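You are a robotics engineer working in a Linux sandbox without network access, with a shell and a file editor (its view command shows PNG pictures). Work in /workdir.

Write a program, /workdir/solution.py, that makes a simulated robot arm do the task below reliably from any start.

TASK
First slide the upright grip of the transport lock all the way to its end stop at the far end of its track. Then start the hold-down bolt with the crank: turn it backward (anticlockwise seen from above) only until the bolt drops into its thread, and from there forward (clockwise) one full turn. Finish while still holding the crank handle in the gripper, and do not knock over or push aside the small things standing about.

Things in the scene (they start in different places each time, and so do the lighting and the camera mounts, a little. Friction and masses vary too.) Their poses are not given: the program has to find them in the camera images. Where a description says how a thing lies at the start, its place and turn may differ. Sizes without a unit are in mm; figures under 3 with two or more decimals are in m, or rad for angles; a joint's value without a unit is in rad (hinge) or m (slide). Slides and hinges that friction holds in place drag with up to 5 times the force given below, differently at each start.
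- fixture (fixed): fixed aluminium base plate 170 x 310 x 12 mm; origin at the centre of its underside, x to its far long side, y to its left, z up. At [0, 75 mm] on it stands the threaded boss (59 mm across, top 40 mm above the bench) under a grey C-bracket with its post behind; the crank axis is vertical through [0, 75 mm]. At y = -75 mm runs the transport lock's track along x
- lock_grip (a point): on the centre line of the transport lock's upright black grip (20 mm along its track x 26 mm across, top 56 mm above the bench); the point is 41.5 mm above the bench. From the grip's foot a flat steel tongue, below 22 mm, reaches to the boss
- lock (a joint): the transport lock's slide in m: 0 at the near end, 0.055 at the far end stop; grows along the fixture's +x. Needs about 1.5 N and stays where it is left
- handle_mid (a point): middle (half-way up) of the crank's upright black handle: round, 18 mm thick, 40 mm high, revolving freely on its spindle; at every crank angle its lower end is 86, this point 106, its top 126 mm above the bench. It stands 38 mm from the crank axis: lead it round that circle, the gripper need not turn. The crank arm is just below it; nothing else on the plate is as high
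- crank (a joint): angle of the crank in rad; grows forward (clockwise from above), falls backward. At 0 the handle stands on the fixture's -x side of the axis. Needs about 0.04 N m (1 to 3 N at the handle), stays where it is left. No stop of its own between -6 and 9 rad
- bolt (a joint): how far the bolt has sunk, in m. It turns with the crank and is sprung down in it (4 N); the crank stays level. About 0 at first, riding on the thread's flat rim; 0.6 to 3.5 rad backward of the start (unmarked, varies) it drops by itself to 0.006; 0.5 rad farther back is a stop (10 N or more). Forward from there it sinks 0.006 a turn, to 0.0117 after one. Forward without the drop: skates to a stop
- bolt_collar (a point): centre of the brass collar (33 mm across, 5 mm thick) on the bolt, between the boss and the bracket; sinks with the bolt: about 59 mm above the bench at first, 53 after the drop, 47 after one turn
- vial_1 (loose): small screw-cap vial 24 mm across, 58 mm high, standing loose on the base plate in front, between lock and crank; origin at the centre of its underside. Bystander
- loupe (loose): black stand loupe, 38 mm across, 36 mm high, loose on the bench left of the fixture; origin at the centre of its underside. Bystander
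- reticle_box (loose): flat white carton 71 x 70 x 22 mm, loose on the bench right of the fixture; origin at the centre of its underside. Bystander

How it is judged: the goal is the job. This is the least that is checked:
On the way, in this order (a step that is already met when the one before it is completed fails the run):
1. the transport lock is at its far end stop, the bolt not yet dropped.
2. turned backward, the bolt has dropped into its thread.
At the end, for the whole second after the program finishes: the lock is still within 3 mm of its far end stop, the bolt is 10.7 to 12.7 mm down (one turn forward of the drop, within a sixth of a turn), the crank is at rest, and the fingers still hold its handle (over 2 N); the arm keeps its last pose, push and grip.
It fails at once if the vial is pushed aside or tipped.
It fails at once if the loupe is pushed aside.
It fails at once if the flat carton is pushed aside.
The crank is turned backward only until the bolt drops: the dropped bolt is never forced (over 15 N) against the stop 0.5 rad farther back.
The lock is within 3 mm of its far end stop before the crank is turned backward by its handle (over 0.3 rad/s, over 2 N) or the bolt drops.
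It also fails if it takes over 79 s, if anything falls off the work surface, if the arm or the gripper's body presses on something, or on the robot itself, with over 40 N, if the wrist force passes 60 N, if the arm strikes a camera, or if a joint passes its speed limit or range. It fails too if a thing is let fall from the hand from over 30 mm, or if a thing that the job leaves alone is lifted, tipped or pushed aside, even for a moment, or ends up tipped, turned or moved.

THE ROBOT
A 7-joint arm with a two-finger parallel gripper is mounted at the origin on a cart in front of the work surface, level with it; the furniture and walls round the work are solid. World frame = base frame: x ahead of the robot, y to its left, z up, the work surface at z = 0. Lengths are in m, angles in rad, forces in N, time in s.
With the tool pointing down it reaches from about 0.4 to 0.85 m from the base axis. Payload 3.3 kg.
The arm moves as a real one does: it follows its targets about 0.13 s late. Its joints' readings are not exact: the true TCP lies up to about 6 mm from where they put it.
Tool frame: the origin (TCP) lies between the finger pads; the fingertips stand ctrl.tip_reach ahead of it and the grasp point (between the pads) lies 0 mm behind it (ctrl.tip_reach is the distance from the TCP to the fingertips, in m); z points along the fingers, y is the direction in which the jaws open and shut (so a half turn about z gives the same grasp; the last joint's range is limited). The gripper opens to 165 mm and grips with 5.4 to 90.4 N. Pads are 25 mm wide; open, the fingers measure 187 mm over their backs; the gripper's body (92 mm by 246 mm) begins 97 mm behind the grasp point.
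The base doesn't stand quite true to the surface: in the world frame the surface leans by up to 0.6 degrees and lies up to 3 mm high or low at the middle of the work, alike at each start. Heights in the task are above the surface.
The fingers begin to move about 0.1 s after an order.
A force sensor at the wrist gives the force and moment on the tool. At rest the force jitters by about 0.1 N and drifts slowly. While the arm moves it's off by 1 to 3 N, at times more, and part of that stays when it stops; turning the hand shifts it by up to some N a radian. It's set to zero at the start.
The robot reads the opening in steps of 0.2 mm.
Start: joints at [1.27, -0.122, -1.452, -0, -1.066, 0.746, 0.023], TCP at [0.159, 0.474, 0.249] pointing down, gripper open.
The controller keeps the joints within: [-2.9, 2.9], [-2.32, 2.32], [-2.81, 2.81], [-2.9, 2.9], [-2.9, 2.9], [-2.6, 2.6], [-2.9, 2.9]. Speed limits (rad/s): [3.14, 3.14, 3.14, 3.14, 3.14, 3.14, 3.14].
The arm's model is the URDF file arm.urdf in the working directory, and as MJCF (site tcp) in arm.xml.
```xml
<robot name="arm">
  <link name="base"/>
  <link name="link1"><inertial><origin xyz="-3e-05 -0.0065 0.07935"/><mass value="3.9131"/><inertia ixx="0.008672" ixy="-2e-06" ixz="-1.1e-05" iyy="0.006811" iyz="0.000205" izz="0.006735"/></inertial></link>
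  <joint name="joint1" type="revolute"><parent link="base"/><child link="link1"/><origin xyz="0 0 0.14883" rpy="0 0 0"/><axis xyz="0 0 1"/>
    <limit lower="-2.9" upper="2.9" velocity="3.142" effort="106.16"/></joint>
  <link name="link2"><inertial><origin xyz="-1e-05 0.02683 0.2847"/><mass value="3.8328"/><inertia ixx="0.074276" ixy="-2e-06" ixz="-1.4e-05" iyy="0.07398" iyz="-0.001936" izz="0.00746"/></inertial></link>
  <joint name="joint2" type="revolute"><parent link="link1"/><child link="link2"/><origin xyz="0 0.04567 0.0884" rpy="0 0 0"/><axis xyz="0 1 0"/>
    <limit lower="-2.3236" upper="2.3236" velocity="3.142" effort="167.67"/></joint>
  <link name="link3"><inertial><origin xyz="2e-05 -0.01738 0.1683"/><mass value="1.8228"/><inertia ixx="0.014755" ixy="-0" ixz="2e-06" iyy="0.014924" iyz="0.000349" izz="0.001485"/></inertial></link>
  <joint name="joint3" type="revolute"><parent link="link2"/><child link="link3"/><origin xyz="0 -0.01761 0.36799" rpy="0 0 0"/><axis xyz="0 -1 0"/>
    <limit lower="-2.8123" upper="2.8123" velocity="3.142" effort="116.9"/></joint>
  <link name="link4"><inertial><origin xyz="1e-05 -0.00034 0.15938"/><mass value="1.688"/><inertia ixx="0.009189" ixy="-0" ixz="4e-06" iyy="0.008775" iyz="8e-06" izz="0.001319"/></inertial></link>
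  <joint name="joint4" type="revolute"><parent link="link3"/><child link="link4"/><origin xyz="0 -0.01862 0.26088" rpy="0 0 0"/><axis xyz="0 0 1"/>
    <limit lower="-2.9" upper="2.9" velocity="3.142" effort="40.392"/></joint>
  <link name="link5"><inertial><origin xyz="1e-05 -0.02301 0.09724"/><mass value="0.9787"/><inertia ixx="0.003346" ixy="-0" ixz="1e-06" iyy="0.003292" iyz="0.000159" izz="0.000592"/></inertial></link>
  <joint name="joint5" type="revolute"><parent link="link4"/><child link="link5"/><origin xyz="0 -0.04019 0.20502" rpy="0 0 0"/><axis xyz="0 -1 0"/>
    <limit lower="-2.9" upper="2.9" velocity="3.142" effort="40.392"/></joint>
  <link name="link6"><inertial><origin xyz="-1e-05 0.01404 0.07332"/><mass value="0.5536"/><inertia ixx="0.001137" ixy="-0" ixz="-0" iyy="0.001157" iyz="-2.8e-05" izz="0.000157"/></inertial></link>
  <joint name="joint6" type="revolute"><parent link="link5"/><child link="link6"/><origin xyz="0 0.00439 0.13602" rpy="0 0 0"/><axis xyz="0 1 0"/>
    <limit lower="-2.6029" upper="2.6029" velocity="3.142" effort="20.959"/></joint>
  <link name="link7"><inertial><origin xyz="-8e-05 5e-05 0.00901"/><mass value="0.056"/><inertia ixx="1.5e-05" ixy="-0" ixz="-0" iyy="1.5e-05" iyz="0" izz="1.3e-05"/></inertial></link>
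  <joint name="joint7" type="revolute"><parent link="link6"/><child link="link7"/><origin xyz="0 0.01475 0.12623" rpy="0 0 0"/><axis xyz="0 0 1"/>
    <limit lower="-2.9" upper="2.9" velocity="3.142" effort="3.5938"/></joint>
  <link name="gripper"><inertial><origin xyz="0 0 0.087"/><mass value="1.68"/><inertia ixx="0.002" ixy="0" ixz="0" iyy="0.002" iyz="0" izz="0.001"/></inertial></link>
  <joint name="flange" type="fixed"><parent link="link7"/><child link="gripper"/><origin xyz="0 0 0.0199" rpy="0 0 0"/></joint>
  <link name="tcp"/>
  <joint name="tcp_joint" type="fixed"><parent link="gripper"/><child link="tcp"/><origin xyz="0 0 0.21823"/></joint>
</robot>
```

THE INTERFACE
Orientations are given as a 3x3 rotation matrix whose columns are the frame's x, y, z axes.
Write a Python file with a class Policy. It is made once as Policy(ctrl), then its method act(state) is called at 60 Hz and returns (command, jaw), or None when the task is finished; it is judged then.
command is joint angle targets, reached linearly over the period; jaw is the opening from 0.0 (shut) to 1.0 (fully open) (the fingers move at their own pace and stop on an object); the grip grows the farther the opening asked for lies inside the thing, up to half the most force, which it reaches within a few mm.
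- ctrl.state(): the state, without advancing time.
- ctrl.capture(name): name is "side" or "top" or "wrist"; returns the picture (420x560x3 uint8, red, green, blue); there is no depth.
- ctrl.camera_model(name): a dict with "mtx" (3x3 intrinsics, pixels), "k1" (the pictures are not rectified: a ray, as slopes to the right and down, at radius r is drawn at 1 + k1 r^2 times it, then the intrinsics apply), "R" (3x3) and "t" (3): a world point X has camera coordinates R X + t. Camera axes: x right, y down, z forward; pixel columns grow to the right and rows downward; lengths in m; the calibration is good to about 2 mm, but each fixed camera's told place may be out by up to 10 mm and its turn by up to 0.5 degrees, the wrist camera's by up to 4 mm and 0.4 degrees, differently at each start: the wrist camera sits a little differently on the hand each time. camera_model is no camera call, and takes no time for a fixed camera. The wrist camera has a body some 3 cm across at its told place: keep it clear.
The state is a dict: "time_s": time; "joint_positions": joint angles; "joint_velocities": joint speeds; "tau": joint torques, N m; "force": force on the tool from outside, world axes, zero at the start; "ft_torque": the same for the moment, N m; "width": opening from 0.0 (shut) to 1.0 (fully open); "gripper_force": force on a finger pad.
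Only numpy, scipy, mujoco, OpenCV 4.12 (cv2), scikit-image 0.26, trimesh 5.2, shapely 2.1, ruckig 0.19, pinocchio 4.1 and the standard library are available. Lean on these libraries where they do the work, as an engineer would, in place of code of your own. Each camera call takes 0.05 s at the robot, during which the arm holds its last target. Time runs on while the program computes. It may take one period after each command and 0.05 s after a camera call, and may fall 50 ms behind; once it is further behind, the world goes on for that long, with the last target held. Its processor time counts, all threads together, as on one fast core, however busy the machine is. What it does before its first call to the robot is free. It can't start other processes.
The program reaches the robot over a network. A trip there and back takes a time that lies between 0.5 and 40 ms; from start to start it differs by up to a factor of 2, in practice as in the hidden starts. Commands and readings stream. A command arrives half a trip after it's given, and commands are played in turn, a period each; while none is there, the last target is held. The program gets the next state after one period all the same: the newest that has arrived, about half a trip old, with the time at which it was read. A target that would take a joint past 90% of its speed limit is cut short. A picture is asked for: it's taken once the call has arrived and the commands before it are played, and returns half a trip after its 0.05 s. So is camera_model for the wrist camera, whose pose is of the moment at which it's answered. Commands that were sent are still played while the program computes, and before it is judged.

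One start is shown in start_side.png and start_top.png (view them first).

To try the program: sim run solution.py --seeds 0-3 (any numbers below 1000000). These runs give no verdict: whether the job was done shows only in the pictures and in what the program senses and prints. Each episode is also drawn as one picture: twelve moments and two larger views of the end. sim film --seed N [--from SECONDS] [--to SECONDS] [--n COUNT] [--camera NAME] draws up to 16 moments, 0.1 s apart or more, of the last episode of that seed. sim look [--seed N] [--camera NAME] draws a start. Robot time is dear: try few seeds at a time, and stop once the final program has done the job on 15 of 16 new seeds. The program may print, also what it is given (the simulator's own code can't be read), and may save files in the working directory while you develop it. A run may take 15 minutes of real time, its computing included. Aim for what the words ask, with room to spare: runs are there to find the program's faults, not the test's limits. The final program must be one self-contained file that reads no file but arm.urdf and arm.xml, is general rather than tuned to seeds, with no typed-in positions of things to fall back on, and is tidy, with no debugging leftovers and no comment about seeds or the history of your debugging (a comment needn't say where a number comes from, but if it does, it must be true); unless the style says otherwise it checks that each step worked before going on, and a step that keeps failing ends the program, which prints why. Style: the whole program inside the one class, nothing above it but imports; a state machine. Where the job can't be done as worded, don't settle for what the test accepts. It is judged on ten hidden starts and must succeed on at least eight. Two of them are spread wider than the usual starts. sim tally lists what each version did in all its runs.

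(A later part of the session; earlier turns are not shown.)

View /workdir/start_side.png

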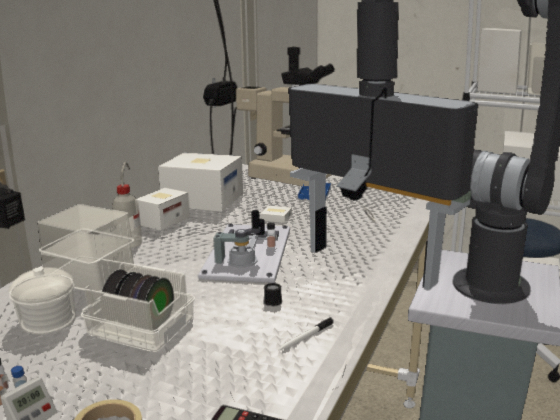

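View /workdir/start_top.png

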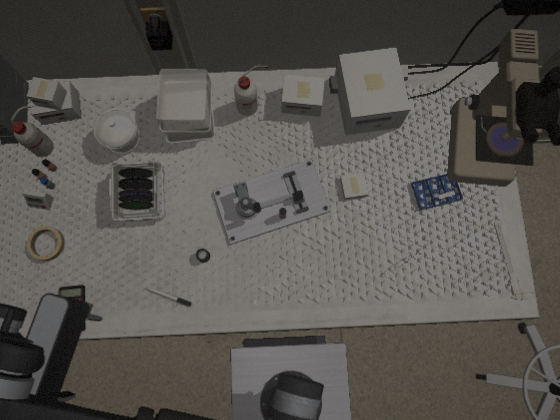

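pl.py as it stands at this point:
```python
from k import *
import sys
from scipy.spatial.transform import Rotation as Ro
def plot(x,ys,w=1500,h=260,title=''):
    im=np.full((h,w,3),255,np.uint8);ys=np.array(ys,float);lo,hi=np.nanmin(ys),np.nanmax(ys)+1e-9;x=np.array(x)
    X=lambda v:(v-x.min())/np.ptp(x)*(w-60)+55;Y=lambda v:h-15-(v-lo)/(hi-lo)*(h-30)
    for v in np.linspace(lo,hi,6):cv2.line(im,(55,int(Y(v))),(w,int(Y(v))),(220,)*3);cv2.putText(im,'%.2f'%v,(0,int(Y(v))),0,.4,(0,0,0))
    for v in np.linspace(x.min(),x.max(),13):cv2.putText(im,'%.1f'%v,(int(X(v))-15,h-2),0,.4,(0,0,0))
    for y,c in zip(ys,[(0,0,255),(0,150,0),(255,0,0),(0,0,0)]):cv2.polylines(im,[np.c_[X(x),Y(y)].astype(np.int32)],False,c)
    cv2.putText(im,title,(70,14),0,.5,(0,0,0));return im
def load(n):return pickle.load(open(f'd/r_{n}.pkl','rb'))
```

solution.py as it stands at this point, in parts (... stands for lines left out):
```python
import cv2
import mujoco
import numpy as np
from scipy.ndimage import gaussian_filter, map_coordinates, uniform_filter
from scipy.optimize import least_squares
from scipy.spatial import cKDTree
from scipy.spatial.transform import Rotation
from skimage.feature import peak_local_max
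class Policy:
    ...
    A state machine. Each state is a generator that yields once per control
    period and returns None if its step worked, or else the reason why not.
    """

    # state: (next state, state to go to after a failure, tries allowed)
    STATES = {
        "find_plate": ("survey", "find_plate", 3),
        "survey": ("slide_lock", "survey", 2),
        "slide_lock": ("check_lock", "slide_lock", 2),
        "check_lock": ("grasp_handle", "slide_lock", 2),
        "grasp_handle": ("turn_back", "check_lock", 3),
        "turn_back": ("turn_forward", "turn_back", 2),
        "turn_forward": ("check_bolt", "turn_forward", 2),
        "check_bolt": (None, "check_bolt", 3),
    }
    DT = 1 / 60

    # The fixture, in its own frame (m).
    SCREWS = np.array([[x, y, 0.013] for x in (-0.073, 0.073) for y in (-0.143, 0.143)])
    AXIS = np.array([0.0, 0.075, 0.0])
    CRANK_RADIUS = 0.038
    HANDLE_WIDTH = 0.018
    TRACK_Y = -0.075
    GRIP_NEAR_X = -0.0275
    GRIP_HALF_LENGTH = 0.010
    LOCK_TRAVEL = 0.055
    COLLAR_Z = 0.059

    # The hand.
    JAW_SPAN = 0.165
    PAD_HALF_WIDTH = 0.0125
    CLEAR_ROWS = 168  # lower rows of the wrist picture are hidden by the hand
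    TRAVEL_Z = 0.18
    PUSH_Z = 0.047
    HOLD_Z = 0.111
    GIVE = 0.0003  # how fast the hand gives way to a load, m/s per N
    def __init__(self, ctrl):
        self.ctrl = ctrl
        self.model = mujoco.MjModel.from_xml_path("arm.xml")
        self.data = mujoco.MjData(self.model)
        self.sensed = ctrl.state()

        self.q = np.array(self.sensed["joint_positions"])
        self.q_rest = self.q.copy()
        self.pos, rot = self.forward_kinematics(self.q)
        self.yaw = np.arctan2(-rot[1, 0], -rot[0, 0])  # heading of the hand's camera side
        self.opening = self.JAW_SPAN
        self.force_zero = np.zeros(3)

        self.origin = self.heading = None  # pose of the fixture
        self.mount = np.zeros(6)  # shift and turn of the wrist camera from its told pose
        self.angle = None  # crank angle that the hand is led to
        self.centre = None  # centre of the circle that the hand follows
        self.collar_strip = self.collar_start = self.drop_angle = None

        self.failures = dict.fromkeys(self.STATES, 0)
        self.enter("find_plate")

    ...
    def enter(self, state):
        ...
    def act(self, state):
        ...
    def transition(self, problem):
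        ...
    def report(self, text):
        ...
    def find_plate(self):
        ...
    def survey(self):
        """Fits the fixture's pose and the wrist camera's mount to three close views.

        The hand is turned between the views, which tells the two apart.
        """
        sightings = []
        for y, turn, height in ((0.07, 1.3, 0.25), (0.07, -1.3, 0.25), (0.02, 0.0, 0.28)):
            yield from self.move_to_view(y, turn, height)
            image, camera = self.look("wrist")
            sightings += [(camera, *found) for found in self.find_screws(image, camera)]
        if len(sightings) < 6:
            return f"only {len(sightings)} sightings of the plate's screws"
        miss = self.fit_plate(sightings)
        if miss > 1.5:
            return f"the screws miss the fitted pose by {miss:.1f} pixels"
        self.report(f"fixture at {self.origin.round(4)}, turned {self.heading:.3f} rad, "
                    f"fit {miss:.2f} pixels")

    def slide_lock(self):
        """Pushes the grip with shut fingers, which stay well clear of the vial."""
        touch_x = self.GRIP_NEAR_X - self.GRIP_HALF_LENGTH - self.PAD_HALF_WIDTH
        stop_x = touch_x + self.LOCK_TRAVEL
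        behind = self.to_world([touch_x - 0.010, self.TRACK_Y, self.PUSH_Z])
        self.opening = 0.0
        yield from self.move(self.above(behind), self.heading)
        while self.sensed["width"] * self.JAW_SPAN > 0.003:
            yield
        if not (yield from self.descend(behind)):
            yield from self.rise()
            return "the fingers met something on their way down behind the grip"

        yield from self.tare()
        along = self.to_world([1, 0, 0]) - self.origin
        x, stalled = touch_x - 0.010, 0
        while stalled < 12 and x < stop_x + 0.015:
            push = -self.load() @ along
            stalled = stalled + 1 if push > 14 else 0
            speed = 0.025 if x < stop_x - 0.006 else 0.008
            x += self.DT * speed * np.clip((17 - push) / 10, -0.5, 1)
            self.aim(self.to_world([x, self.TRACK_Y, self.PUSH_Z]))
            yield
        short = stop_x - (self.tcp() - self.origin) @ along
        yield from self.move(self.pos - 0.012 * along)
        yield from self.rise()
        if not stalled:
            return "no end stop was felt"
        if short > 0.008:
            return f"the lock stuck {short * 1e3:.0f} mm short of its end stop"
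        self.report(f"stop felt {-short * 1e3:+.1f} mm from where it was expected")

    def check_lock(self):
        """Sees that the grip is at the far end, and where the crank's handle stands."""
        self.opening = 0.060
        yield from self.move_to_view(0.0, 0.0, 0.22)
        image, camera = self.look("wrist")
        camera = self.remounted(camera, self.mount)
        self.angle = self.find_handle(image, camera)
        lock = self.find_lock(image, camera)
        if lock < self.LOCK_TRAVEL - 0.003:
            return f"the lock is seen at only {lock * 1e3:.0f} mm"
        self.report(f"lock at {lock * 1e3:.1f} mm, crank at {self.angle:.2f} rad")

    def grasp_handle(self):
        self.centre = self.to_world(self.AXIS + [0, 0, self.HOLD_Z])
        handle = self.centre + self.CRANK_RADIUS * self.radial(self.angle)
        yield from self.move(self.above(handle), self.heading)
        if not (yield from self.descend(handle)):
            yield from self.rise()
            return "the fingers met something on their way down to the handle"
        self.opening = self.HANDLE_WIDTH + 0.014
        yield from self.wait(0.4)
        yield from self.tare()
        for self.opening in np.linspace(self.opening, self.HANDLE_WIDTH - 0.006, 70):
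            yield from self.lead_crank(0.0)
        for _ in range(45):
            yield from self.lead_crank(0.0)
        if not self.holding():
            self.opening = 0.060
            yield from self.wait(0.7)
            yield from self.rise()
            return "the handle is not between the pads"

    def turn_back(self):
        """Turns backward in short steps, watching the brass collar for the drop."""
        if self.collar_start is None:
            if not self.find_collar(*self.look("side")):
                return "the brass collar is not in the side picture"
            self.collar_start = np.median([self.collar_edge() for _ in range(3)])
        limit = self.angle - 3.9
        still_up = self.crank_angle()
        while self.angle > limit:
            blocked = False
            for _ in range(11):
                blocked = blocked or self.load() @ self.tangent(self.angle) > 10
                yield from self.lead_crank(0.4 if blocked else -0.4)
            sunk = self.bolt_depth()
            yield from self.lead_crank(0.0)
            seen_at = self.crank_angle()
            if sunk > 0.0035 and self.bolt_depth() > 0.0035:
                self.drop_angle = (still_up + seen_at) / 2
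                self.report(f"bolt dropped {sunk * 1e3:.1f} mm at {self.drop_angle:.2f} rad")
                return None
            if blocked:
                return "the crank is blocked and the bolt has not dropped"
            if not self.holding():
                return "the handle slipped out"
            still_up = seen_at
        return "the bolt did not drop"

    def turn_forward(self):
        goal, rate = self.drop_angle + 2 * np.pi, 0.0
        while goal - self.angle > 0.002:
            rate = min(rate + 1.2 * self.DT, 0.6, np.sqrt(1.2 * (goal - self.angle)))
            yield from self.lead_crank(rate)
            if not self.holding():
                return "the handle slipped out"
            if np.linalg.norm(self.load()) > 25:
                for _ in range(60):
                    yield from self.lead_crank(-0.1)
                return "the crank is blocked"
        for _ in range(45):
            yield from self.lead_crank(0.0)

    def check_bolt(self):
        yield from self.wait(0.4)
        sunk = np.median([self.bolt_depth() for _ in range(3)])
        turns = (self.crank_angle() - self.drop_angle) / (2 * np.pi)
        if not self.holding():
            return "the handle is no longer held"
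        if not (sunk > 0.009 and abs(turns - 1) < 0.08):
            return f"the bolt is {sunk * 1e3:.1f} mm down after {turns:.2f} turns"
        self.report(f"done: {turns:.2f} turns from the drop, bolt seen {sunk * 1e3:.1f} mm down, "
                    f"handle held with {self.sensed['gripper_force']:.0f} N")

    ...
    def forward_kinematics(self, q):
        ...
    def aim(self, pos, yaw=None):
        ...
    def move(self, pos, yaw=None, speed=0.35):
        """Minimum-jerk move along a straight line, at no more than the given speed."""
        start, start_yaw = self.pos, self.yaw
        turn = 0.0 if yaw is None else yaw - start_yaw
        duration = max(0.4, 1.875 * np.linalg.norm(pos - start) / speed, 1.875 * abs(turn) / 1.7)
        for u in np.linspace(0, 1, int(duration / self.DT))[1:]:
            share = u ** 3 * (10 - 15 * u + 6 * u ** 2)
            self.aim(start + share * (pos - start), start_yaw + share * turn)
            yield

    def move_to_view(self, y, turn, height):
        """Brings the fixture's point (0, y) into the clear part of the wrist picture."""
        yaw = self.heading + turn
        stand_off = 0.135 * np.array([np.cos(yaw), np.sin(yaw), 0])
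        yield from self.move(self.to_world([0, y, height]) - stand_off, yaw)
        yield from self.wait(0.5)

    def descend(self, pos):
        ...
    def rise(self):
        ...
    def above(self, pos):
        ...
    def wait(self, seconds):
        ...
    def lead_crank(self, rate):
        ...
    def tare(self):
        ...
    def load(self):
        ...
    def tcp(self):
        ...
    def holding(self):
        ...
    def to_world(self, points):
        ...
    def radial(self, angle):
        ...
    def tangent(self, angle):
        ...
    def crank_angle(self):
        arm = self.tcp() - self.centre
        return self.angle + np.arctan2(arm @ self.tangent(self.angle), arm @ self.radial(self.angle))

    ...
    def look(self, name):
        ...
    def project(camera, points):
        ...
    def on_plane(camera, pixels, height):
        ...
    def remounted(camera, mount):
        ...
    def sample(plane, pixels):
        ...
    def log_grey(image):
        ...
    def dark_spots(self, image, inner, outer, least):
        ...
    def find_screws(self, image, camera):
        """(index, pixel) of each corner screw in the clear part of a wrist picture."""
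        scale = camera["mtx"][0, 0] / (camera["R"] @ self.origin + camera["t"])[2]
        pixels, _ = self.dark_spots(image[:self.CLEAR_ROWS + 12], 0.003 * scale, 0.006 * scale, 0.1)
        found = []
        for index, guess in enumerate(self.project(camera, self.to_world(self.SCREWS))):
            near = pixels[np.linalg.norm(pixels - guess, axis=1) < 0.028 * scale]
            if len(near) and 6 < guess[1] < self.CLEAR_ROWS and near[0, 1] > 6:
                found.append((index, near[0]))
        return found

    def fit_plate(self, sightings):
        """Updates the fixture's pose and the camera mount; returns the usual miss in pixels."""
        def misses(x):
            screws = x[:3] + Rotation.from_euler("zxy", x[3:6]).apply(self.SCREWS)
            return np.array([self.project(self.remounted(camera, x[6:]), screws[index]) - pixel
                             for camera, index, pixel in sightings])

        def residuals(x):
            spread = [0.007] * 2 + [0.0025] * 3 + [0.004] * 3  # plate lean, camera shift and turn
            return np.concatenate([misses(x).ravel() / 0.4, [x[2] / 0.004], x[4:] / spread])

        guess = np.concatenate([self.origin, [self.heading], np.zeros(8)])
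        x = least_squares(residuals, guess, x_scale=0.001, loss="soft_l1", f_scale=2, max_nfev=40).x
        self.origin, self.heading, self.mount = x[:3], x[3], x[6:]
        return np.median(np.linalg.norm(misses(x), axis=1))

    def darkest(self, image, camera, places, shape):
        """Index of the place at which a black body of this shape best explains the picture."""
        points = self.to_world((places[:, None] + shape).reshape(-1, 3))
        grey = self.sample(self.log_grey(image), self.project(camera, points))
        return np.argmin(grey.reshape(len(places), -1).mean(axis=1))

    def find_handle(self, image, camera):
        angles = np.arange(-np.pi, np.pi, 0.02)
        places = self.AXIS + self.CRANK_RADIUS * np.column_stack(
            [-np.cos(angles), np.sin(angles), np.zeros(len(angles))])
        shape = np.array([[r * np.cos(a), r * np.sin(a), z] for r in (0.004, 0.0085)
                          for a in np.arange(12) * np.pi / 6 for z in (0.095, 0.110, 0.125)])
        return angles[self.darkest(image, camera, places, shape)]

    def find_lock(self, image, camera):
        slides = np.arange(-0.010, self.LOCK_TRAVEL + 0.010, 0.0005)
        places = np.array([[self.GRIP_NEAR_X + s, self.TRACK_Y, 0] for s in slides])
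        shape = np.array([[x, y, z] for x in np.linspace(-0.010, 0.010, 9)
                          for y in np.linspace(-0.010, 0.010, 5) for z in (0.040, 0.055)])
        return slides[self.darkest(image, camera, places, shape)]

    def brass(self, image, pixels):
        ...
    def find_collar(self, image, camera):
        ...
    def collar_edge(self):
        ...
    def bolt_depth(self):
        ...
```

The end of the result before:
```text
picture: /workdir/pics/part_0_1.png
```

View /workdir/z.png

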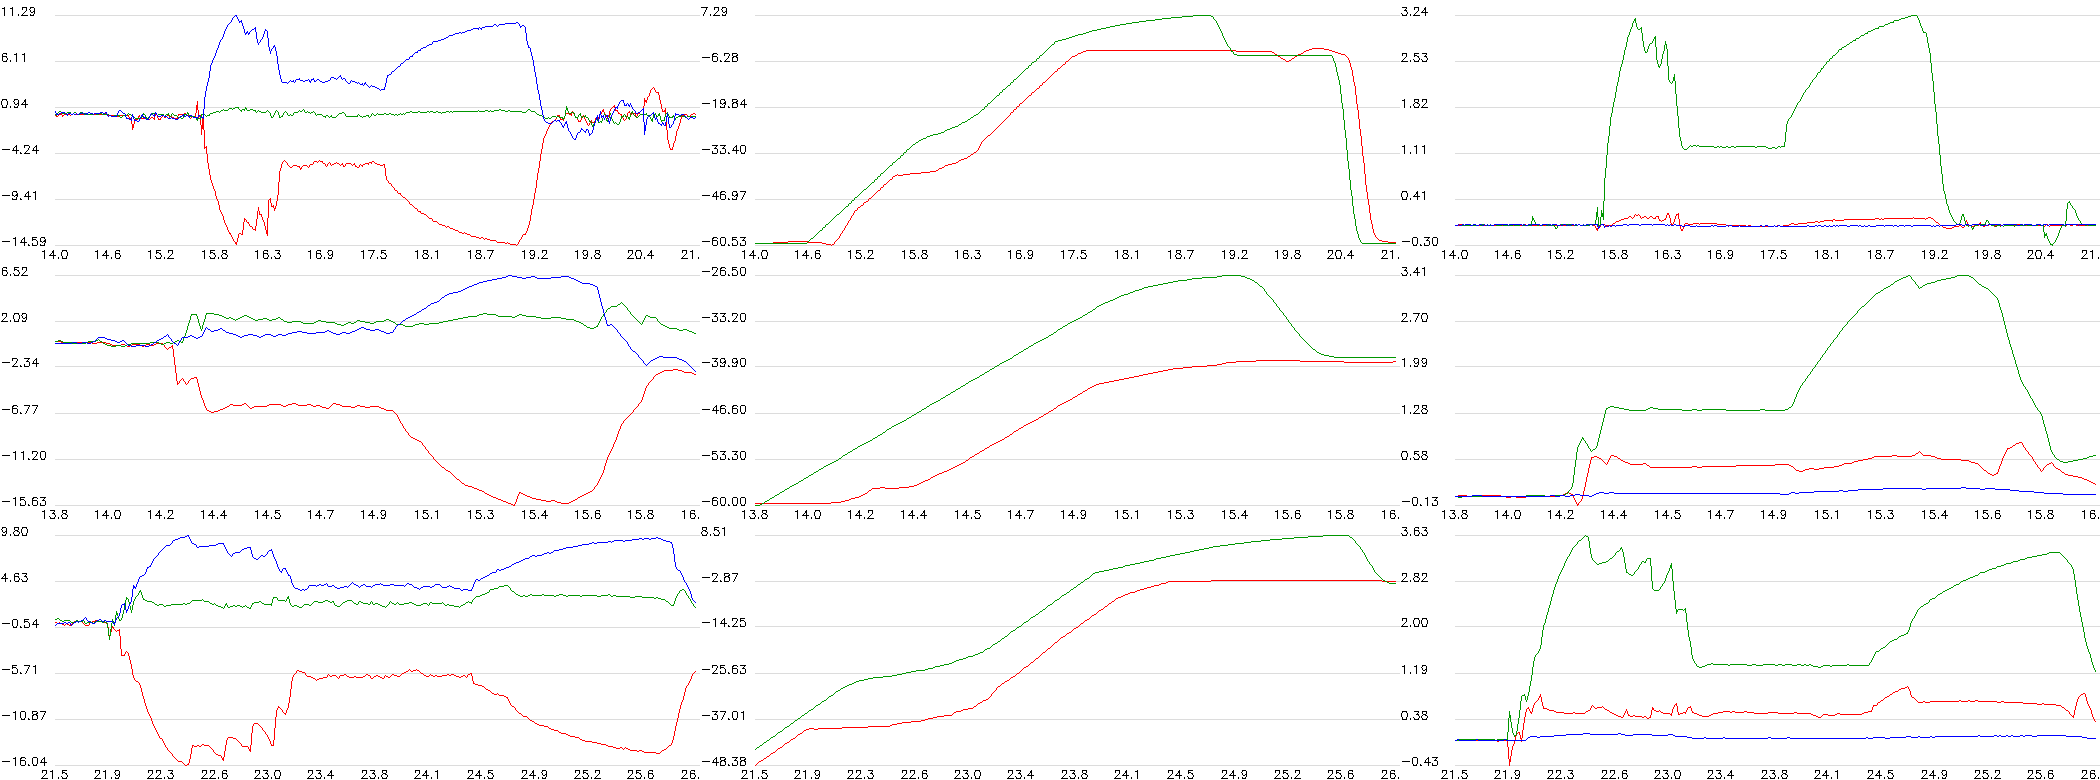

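```bash
cd /workdir; python - <<'E'
s=open('solution.py').read()
s=s.replace("GRIP_NEAR_X = -0.0275","GRIP_NEAR_X = -0.035")
a=s.index("        x, stalled = touch_x");b=s.index("        if short > 0.008")
s=s[:a]+'''        trail, stalled = [], False
        for _ in self.wait(8.0):
            load = self.load()
            push = -load @ along
            trail.append((self.tcp() - self.origin) @ along)
            # The track has a stiff spot: away from the stop it takes more force to call a stall.
            enough = 16 if trail[-1] > stop_x - 0.004 else 28
            stalled = push > enough and len(trail) > 20 and trail[-1] - trail[-20] < 0.0002
            if stalled or trail[-1] > stop_x + 0.012:
                break
            speed = 0.025 * np.clip((enough + 5 - push) / 10, -0.5, 1)
            self.aim(self.pos + self.DT * (speed * along + [0, 0, self.GIVE * load[2]]))
            yield
        short = stop_x - trail[-1]
        yield from self.move(self.tcp() - 0.008 * along, speed=0.08)
        yield from self.wait(0.2)
        yield from self.rise()
        if not stalled:
            return "no end stop was felt"
'''+s[b:]
open('solution.py','w').write(s)
E
cat solution.py hook.py > dev.py; sim run dev.py --seeds 1-2
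cat > an.py <<'E'
from pl import *
from solution import Policy
for n in sys.argv[1:]:
    d=load(n);R=Ro.from_euler('z',d['a']).inv();ims=[]
    L=[l for l in d['log'] if l[0]=='slide_lock']
    t=[l[1]['time_s'] for l in L];F=R.apply([l[1]['force']-l[5] for l in L]);P=R.apply([fk(l[1]['joint_positions'])[0]-d['o'] for l in L])*1e3
    ims.append(np.hstack([plot(t,F.T,750),plot(t,[P[:,0].clip(-70,20),P[:,2].clip(0,60)],750)]))
    L=[l for l in d['log'] if l[4] is not None and l[2][2]<.13]
    t=[l[1]['time_s'] for l in L];F=np.array([l[1]['force']-l[5] for l in L]);A=np.array([l[3] for l in L]);b=A-d['a']
    r=np.c_[-np.cos(b),np.sin(b),0*b];tt=np.c_[np.sin(b),np.cos(b),0*b];C=np.array([l[4] for l in L]);P=np.array([fk(l[1]['joint_positions'])[0] for l in L])
    ims.append(plot(t,[(F*r).sum(1),(F*tt).sum(1),F[:,2]],title='rad tan z'))
    ims.append(plot(t,((C-C[0])*1e3).T,title='centre'))
    ax=d['o']+R.inv().apply([0,.075,0]);Q=R.apply(P-ax);th=np.unwrap(np.arctan2(Q[:,1],-Q[:,0]))
    ims.append(np.hstack([plot(t,[A,th],750),plot(t,[[l[1]['gripper_force'] for l in L],[l[1]['width']*165 for l in L]],750)]))
    from scipy.optimize import least_squares
    k=np.array([l[0] in('turn_back','turn_forward') for l in L])
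    print('circle',least_squares(lambda x:np.linalg.norm(Q[k,:2]*1e3-x[:2],axis=1)-x[2],[0,0,38]).x)
    pc=[p for p in d['pics'] if p[3].shape[0]==50];p=Policy.__new__(Policy);E=[]
    for x in pc:
        p.collar_strip=d['strip']-x[4];p.look=lambda n:(x[3].astype(np.float32),0);E.append(p.collar_edge()*1e3)
    print(np.round(np.array(E)-E[0],1))
    idx=np.linspace(0,len(pc)-1,6).astype(int);idx[4]=-5
    ims.append(np.hstack([cv2.resize(pc[i][3][...,::-1],(250,250),interpolation=cv2.INTER_CUBIC) for i in idx]))
    cv2.imwrite(f'a_{n}.png',np.vstack(ims))
E
ls -t d|head -2; python an.py $(ls -t d|head -2|tr -dc '0-9\n')
```

```text
seed 1: ran (49.63 s, 0.17 s of it while the program computed)
  peaks (forces smoothed over 0.04 s; joint_speed as a share of its limit): {'wrist_N': 20.79, 'joint_speed': 0.75}
  printed:
      9.1 s survey: fixture at [0.5272 0.1237 0.0022], turned 0.853 rad, fit 0.45 pixels
     18.9 s slide_lock: stop felt -0.2 mm from where it was expected
     20.2 s check_lock: lock at 54.5 mm, crank at -0.02 rad
     35.2 s turn_back: bolt dropped 5.7 mm at -2.18 rad
     48.0 s check_bolt: done: 0.98 turns from the drop, bolt seen 11.7 mm down, handle held with 45 N
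    mount [-0.0036  0.0014 -0.0005  0.0002  0.0009  0.0007]
    file 5272
seed 2: ran (46.23 s, 0.05 s of it while the program computed)
  peaks (forces smoothed over 0.04 s; joint_speed as a share of its limit): {'wrist_N': 21.57, 'joint_speed': 0.62}
  printed:
      9.8 s survey: fixture at [ 6.309e-01 -1.210e-02  1.000e-04], turned -0.266 rad, fit 0.36 pixels
     19.5 s slide_lock: stop felt -0.1 mm from where it was expected
     20.8 s check_lock: lock at 55.0 mm, crank at -0.42 rad
     32.1 s turn_back: bolt dropped 6.0 mm at -1.77 rad
     44.6 s check_bolt: done: 0.98 turns from the drop, bolt seen 12.3 mm down, handle held with 45 N
    mount [ 0.0026  0.0018  0.0004  0.001  -0.001   0.0044]
    file 6308
seed 1 drawn, picture: /workdir/pics/film_9_1.png
seed 2 drawn, picture: /workdir/pics/film_9_2.png
2 run
r_6308.pkl
r_5272.pkl
circle [ 1.6728 -0.3667 38.1637]
[ 0.   0.1  0.1  0.   0.1  0.1  0.3  0.4  0.5  0.6  0.5  0.5  0.4  0.5  0.5  0.6  0.6  0.6  0.7  0.7  0.9  6.1  6.1 12.3 12.4 12.3]
circle [-1.5703  1.5007 38.0762]
[ 0.   0.   0.1 -0.  -0.1  0.1  0.   0.1  0.   0.1  0.2  0.2  0.3  0.2  0.1  0.2  0.2  0.3  0.3  0.1  0.3  0.1 -0.1  0.1  0.1  0.2  0.1  0.1  0.1  0.   0.1
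  0.2  0.3  0.5  0.7  5.7  5.7 11.8 11.8 11.8]
```

View /workdir/a_5272.png

View /workdir/a_6308.png

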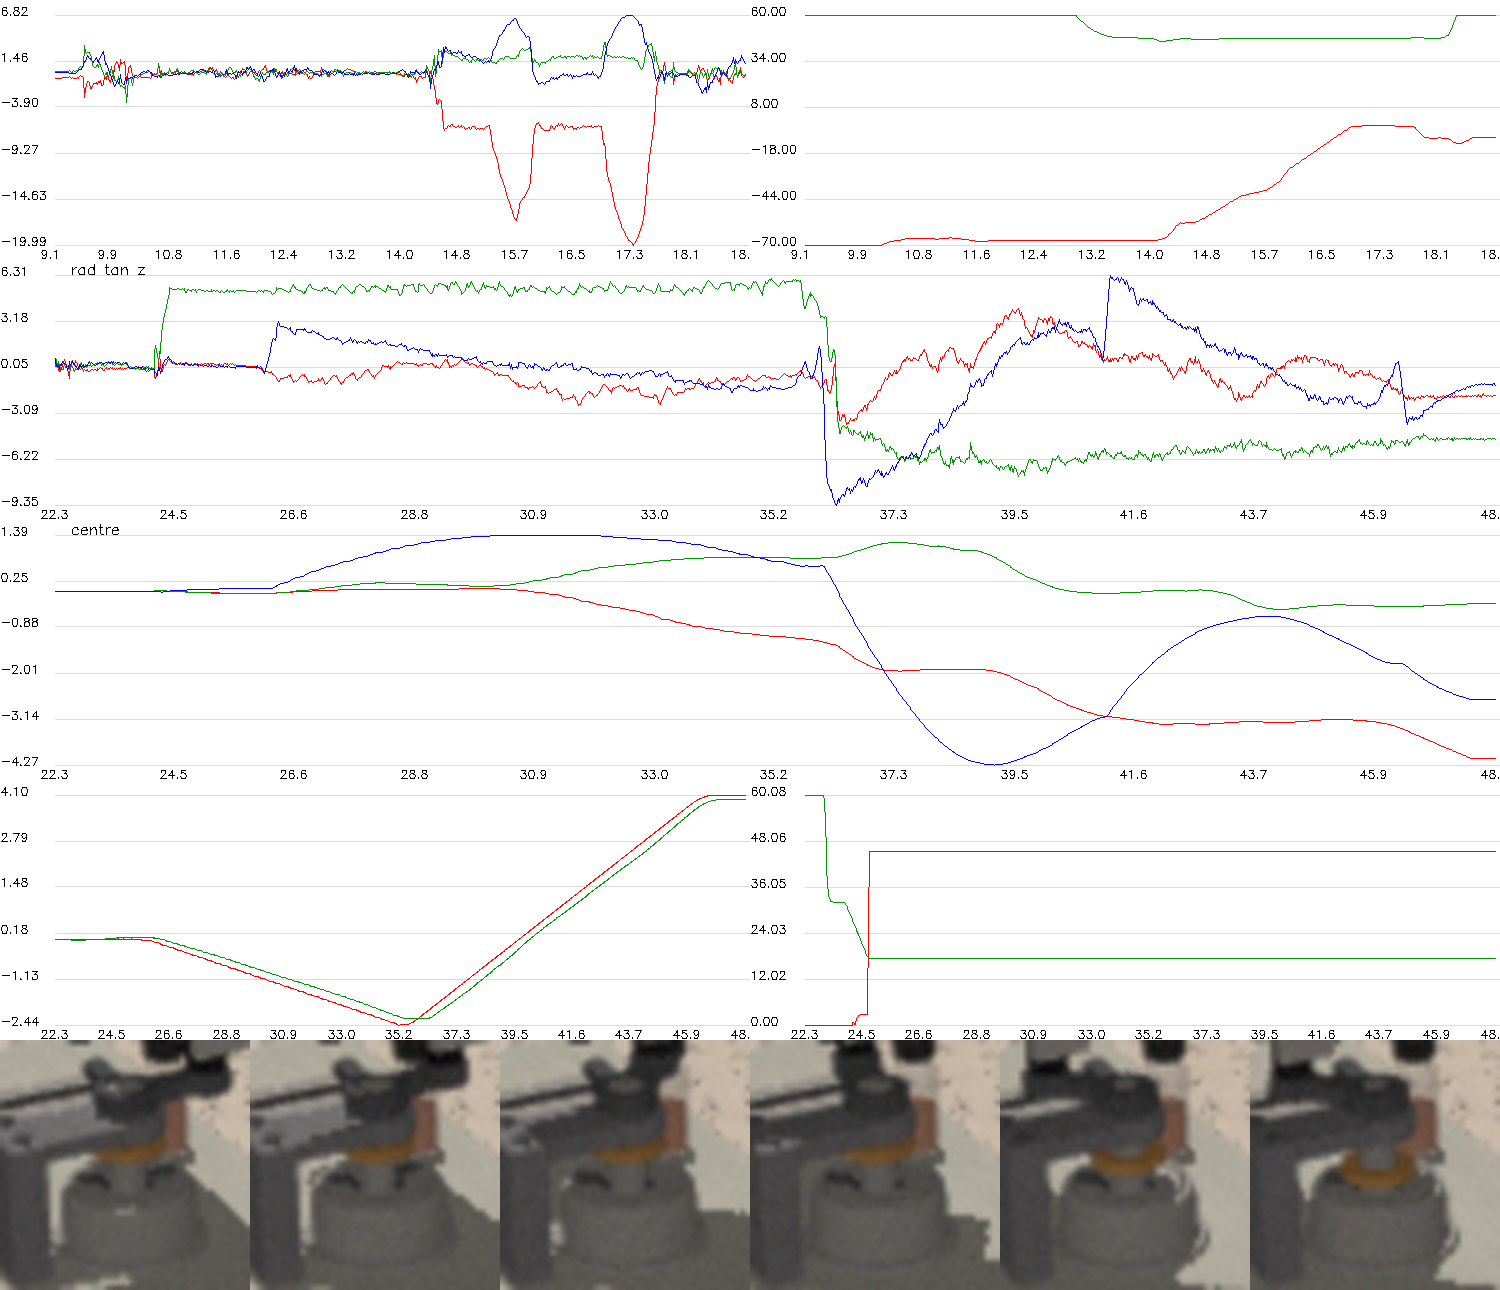

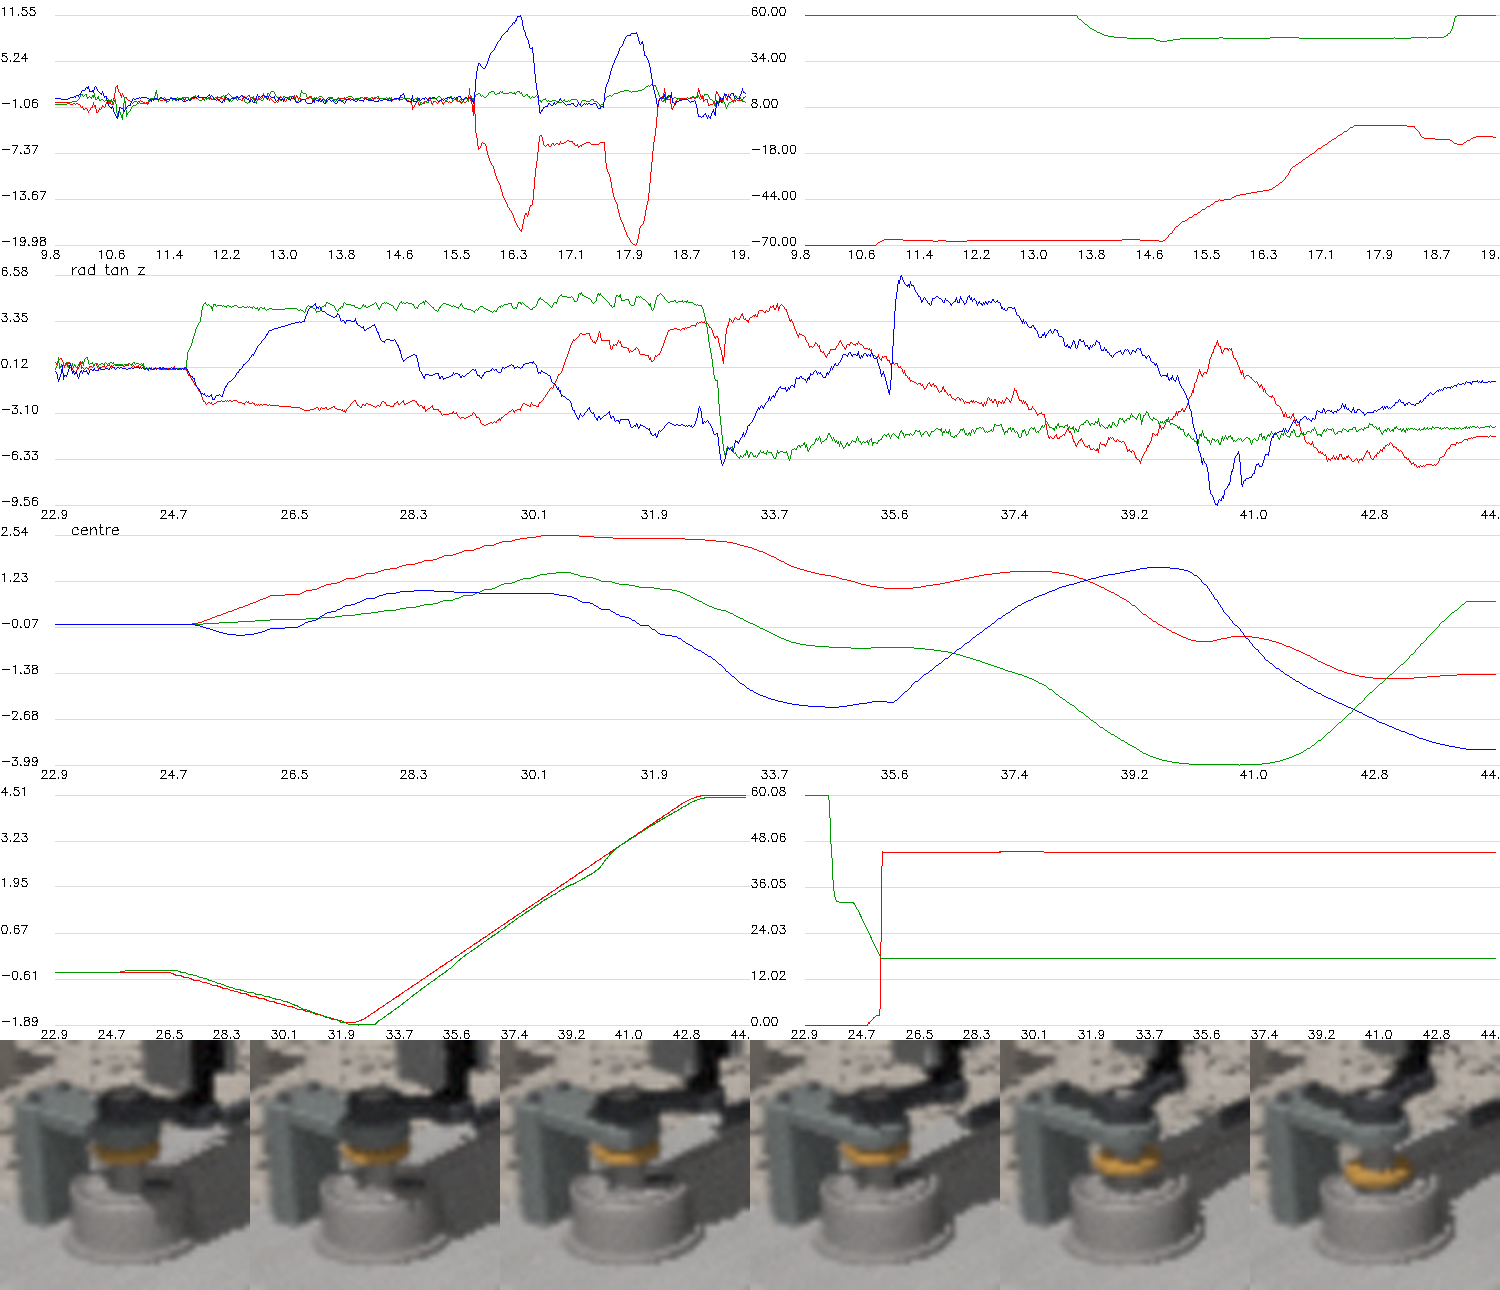

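```bash
cd /workdir; python - <<'E'
s=open('solution.py').read()
def rep(a,b):
    global s
    assert s.count(a)==1,a
    s=s.replace(a,b)
def between(a,b,new):
    global s
    i=s.index(a);j=s.index(b,i);s=s[:i]+new+s[j:]
rep('"turn_back": ("turn_forward", "turn_back", 2)','"turn_back": ("turn_forward", "turn_back", 3)')
rep('''    # The fixture, in its own frame (m).
''','''    # The fixture, in its own frame (m). SCREWS and GRIP_NEAR_X were measured in wrist pictures.
''')
rep('''        self.angle = None  # crank''','''        self.views = []  # (picture, camera) from the wrist since the crank was last touched
        self.angle = None  # crank''')
rep("self.collar_strip = self.collar_start = self.drop_angle = None","self.start_angle = self.drop_angle = None\n        self.collar_strip = self.collar_start = None")
rep('''        sightings = []
''','''        self.opening, self.views, sightings = 0.0, [], []
''')
rep('''            image, camera = self.look("wrist")
            sightings''','''            image, camera = self.look("wrist")
            self.views.append((image, camera))
            sightings''')
rep('''        self.report(f"fixture at {self.origin.round(4)}, turned {self.heading:.3f} rad, "
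                    f"fit {miss:.2f} pixels")''','''        self.report(f"fixture at ({self.origin[0]:.3f}, {self.origin[1]:.3f}) m, "
                    f"turned {self.heading:.2f} rad, fit {miss:.2f} pixels")''')
rep('''        while self.sensed["width"] * self.JAW_SPAN > 0.003:
            yield
''','')
rep("if short > 0.008:","if short > 0.005:")
between('''        image, camera = self.look("wrist")
        camera = self.remounted''','''            return f"the lock is seen''','''        self.views.append(self.look("wrist"))
        self.angle = self.start_angle = self.find_handle(self.views)
        lock = self.find_lock(self.views[-1:])
        if lock < self.LOCK_TRAVEL - 0.005:
''')
rep('''    def grasp_handle(self):
''','''    def grasp_handle(self):
        """Closes slowly on the handle while the hand gives way to it."""
        self.views = []
''')
rep('''        for self.opening in np.linspace(self.opening, self.HANDLE_WIDTH - 0.006, 70):
''','''        for opening in np.linspace(self.opening, self.HANDLE_WIDTH - 0.006, 70):
            self.opening = opening
''')
rep('''        limit = self.angle - 3.9
''','')
rep("while self.angle > limit:","while self.angle > self.start_angle - 4.1:")
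rep("self.tangent(self.angle) > 10","self.tangent(self.angle) > 11")
between("    def turn_forward","            if not self.holding","""    def turn_forward(self):
        \"\"\"One full turn from the drop, by the hand's measured place, which trails its target.\"\"\"
        goal, rate = self.drop_angle + 2 * np.pi, 0.0
        while (left := goal - self.crank_angle()) > 0.02:
            rate = min(rate + 1.2 * self.DT, 0.6, 0.05 + 1.5 * left)
            yield from self.lead_crank(rate)
""")
rep('''    def check_bolt(self):
''','''    def check_bolt(self):
        """Sees that the collar has sunk with the turn and that the handle is still held."""
''')
rep("abs(turn) / 1.7","abs(turn) / 1.45")
between("        yaw = self.heading + turn","        yield from self.wait(0.5)",'''        yaw = self.heading + turn
        pos = self.to_world([0, y, height]) - 0.135 * np.array([np.cos(yaw), np.sin(yaw), 0])
        reach, bearing = np.hypot(pos[0], pos[1]), np.arctan2(pos[1], pos[0])
        pos[:2] *= np.clip(reach, 0.28, 0.80) / reach
        yield from self.move(pos, np.clip(yaw, bearing - 2.6, bearing + 2.6))  # last joint's range
''')
rep("arm = self.tcp() - self.centre","arm = self.tcp() - self.to_world(self.AXIS)")
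between("        pixels, _ = self.dark_spots(image[:self","    def fit_plate",'''        pixels, strength = self.dark_spots(image[:self.CLEAR_ROWS + 10],
                                           0.003 * scale, 0.006 * scale, 0.1)
        pixels, strength = pixels[pixels[:, 1] > 6], strength[pixels[:, 1] > 6]
        guesses = self.project(camera, self.to_world(self.SCREWS))
        tree, best, found = cKDTree(pixels), 0.0, []
        shifts = (pixels[:, None] - guesses).reshape(-1, 2)
        for shift in shifts[np.linalg.norm(shifts, axis=1) < 0.035 * scale]:
            misses, spots = tree.query(guesses + shift)
            seen = np.flatnonzero(misses < 0.008 * scale)
            if len(seen) > 1 and strength[spots[seen]].sum() > best:
                best = strength[spots[seen]].sum()
                found = [(index, pixels[spots[index]]) for index in seen]
        return found

''')
between("    def darkest","    def find_handle",'''    def darkest(self, views, places, shape):
        """Index of the place at which a black body of this shape best explains the views."""
        points = self.to_world((places[:, None] + shape).reshape(-1, 3))
        grey = sum(self.sample(self.log_grey(image),
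                               self.project(self.remounted(camera, self.mount), points))
                   for image, camera in views)
        return np.argmin(grey.reshape(len(places), -1).mean(axis=1))

''')
rep("def find_handle(self, image, camera)","def find_handle(self, views)")
rep("def find_lock(self, image, camera)","def find_lock(self, views)")
s=s.replace("self.darkest(image, camera,","self.darkest(views,")
open('solution.py','w').write(s)
E
cat > t.py <<'E'
from pl import *
from solution import Policy
class C:
    def state(s):return dict(joint_positions=[1.27,-.122,-1.452,0,-1.066,.746,.023],time_s=0)
for n in sys.argv[1:]:
    d=load(n);p=Policy(C());P=d['pics'];p.look=lambda n:(P[0][3].astype(np.float32),P[0][4]);list(p.find_plate());o0=p.origin
    V=[(x[3].astype(np.float32),x[4]) for x in P if x[0]=='wrist']
    S=[(c,*f) for i,c in V[:3] for f in p.find_screws(i,c)];miss=p.fit_plate(S)
    an=np.arange(-np.pi,np.pi,.02);pl_=p.AXIS+.038*np.c_[-np.cos(an),np.sin(an),0*an]
    shape = np.array([[r * np.cos(a), r * np.sin(a), z] for r in (0.004, 0.0085) for a in np.arange(12) * np.pi / 6 for z in (0.095, 0.110, 0.125)])
    pts=p.to_world((pl_[:,None]+shape).reshape(-1,3));g=np.mean([p.sample(p.log_grey(i),p.project(p.remounted(c,p.mount),pts)).reshape(len(an),-1).mean(1) for i,c in V[:4]],0)
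    print(n,len(S),round(miss,2),(p.origin-o0)*1e3,np.round([p.find_handle([v]) for v in V[:4]]+[p.find_handle(V[:4])],2),'margin',(g[abs(an-an[g.argmin()])>.7].min()-g.min()).round(2))
E
python t.py 5272 6308 6049
for s in $(seq 100 139); do sim look --seed $s --camera top; done | awk '{print $2}' > looks.txt
python - <<'E'
from pl import *
from solution import Policy
class C:
    def state(s):return dict(joint_positions=[1.27,-.122,-1.452,0,-1.066,.746,.023],time_s=0)
cam=load(6308)['pics'][0][4];T=[]
for i,f in enumerate(open('looks.txt').read().split()):
    im=cv2.imread(f);p=Policy(C());p.look=lambda n:(im.astype(np.float32),cam);list(p.find_plate())
    print(100+i,p.origin,p.heading)
    if p.origin is not None:
        for u in p.project(cam,p.to_world(p.SCREWS)):cv2.circle(im,tuple(u.astype(int).tolist()),6,(0,0,255))
    T.append(im[100:300,170:410])
cv2.imwrite('z.png',np.vstack([np.hstack(T[i:i+8]) for i in range(0,40,8)]))
E
```

View /workdir/z.png

```text
5272 8 0.45 [ 13.9205 -14.5349   2.1543] [ 0.04  0.18  0.04 -0.02  0.04] margin 0.59
6308 8 0.36 [-4.6824 -5.4863  0.0537] [-0.42 -0.24 -0.42 -0.42 -0.4 ] margin 0.79
6049 8 0.35 [ 0.0514 -2.0599  1.2704] [-0.04  0.14 -0.06  0.02] margin 0.92
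100 [ 0.5512 -0.054   0.    ] 0.005366962501123289
101 [ 0.6501 -0.009   0.    ] 0.12770612785248472
102 [ 0.5363 -0.0576  0.    ] -0.08851956290152442
103 [0.5215 0.0474 0.    ] 0.14971721102974908
104 [ 0.5686 -0.1257  0.    ] -0.5029350183934188
105 [ 0.6477 -0.0309  0.    ] -0.14437404800176046
106 [0.5156 0.0148 0.    ] -0.07721232497816455
107 [0.647  0.0199 0.    ] -0.10329679166340411
108 [0.4874 0.053  0.    ] -0.12832088267093028
109 [0.5696 0.0578 0.    ] 0.29021661784256036
110 [0.5603 0.0322 0.    ] -0.021203250675997886
111 [ 0.4681 -0.1071  0.    ] 0.22257009905536368
112 [ 0.494  -0.0119  0.    ] -0.19681126726133627
113 [ 0.6433 -0.0317  0.    ] -0.08735971234266944
114 [ 0.472 -0.041  0.   ] 0.01993183105931364
115 [0.4446 0.0578 0.    ] 0.11235601287031644
116 [ 0.4881 -0.0147  0.    ] 0.5677665483129413
117 [ 0.6328 -0.0498  0.    ] -0.36139081509452997
118 [ 0.5833 -0.0757  0.    ] -0.2537408874498196
119 [0.6335 0.0517 0.    ] -0.14407698600393637
120 [0.6087 0.0448 0.    ] 0.5955686766964045
121 [ 0.5921 -0.0036  0.    ] 0.3245141248902329
122 [0.5483 0.0298 0.    ] -0.10888408195294519
123 [ 0.5789 -0.08    0.    ] -0.41356345961243157
124 [ 0.5216 -0.0899  0.    ] -0.23083941541797826
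125 [0.4797 0.009  0.    ] -0.1305281849925969
126 [0.6117 0.1401 0.    ] 0.38933241693814014
127 [ 0.5917 -0.1798  0.    ] 0.4861121586418508
128 [0.5884 0.0818 0.    ] 0.03364577260583984
129 [0.5083 0.0128 0.    ] 0.6698317117224369
130 [0.5933 0.0152 0.    ] 0.10668141368920901
131 [0.602  0.0276 0.    ] 0.11794107174964662
132 [0.5181 0.0082 0.    ] 0.08937537746867018
133 [ 0.5264 -0.0818  0.    ] 0.05742357482571827
134 [0.5377 0.0357 0.    ] 0.26906140884195734
135 [0.6058 0.0473 0.    ] 0.5864971711150674
136 [ 0.5211 -0.0327  0.    ] 0.0045339135770426165
137 [ 0.5821 -0.0615  0.    ] -0.11252128268283866
138 [ 0.4448 -0.0055  0.    ] -0.09440124952584254
139 [0.4683 0.0707 0.    ] -0.13484586214786015
```

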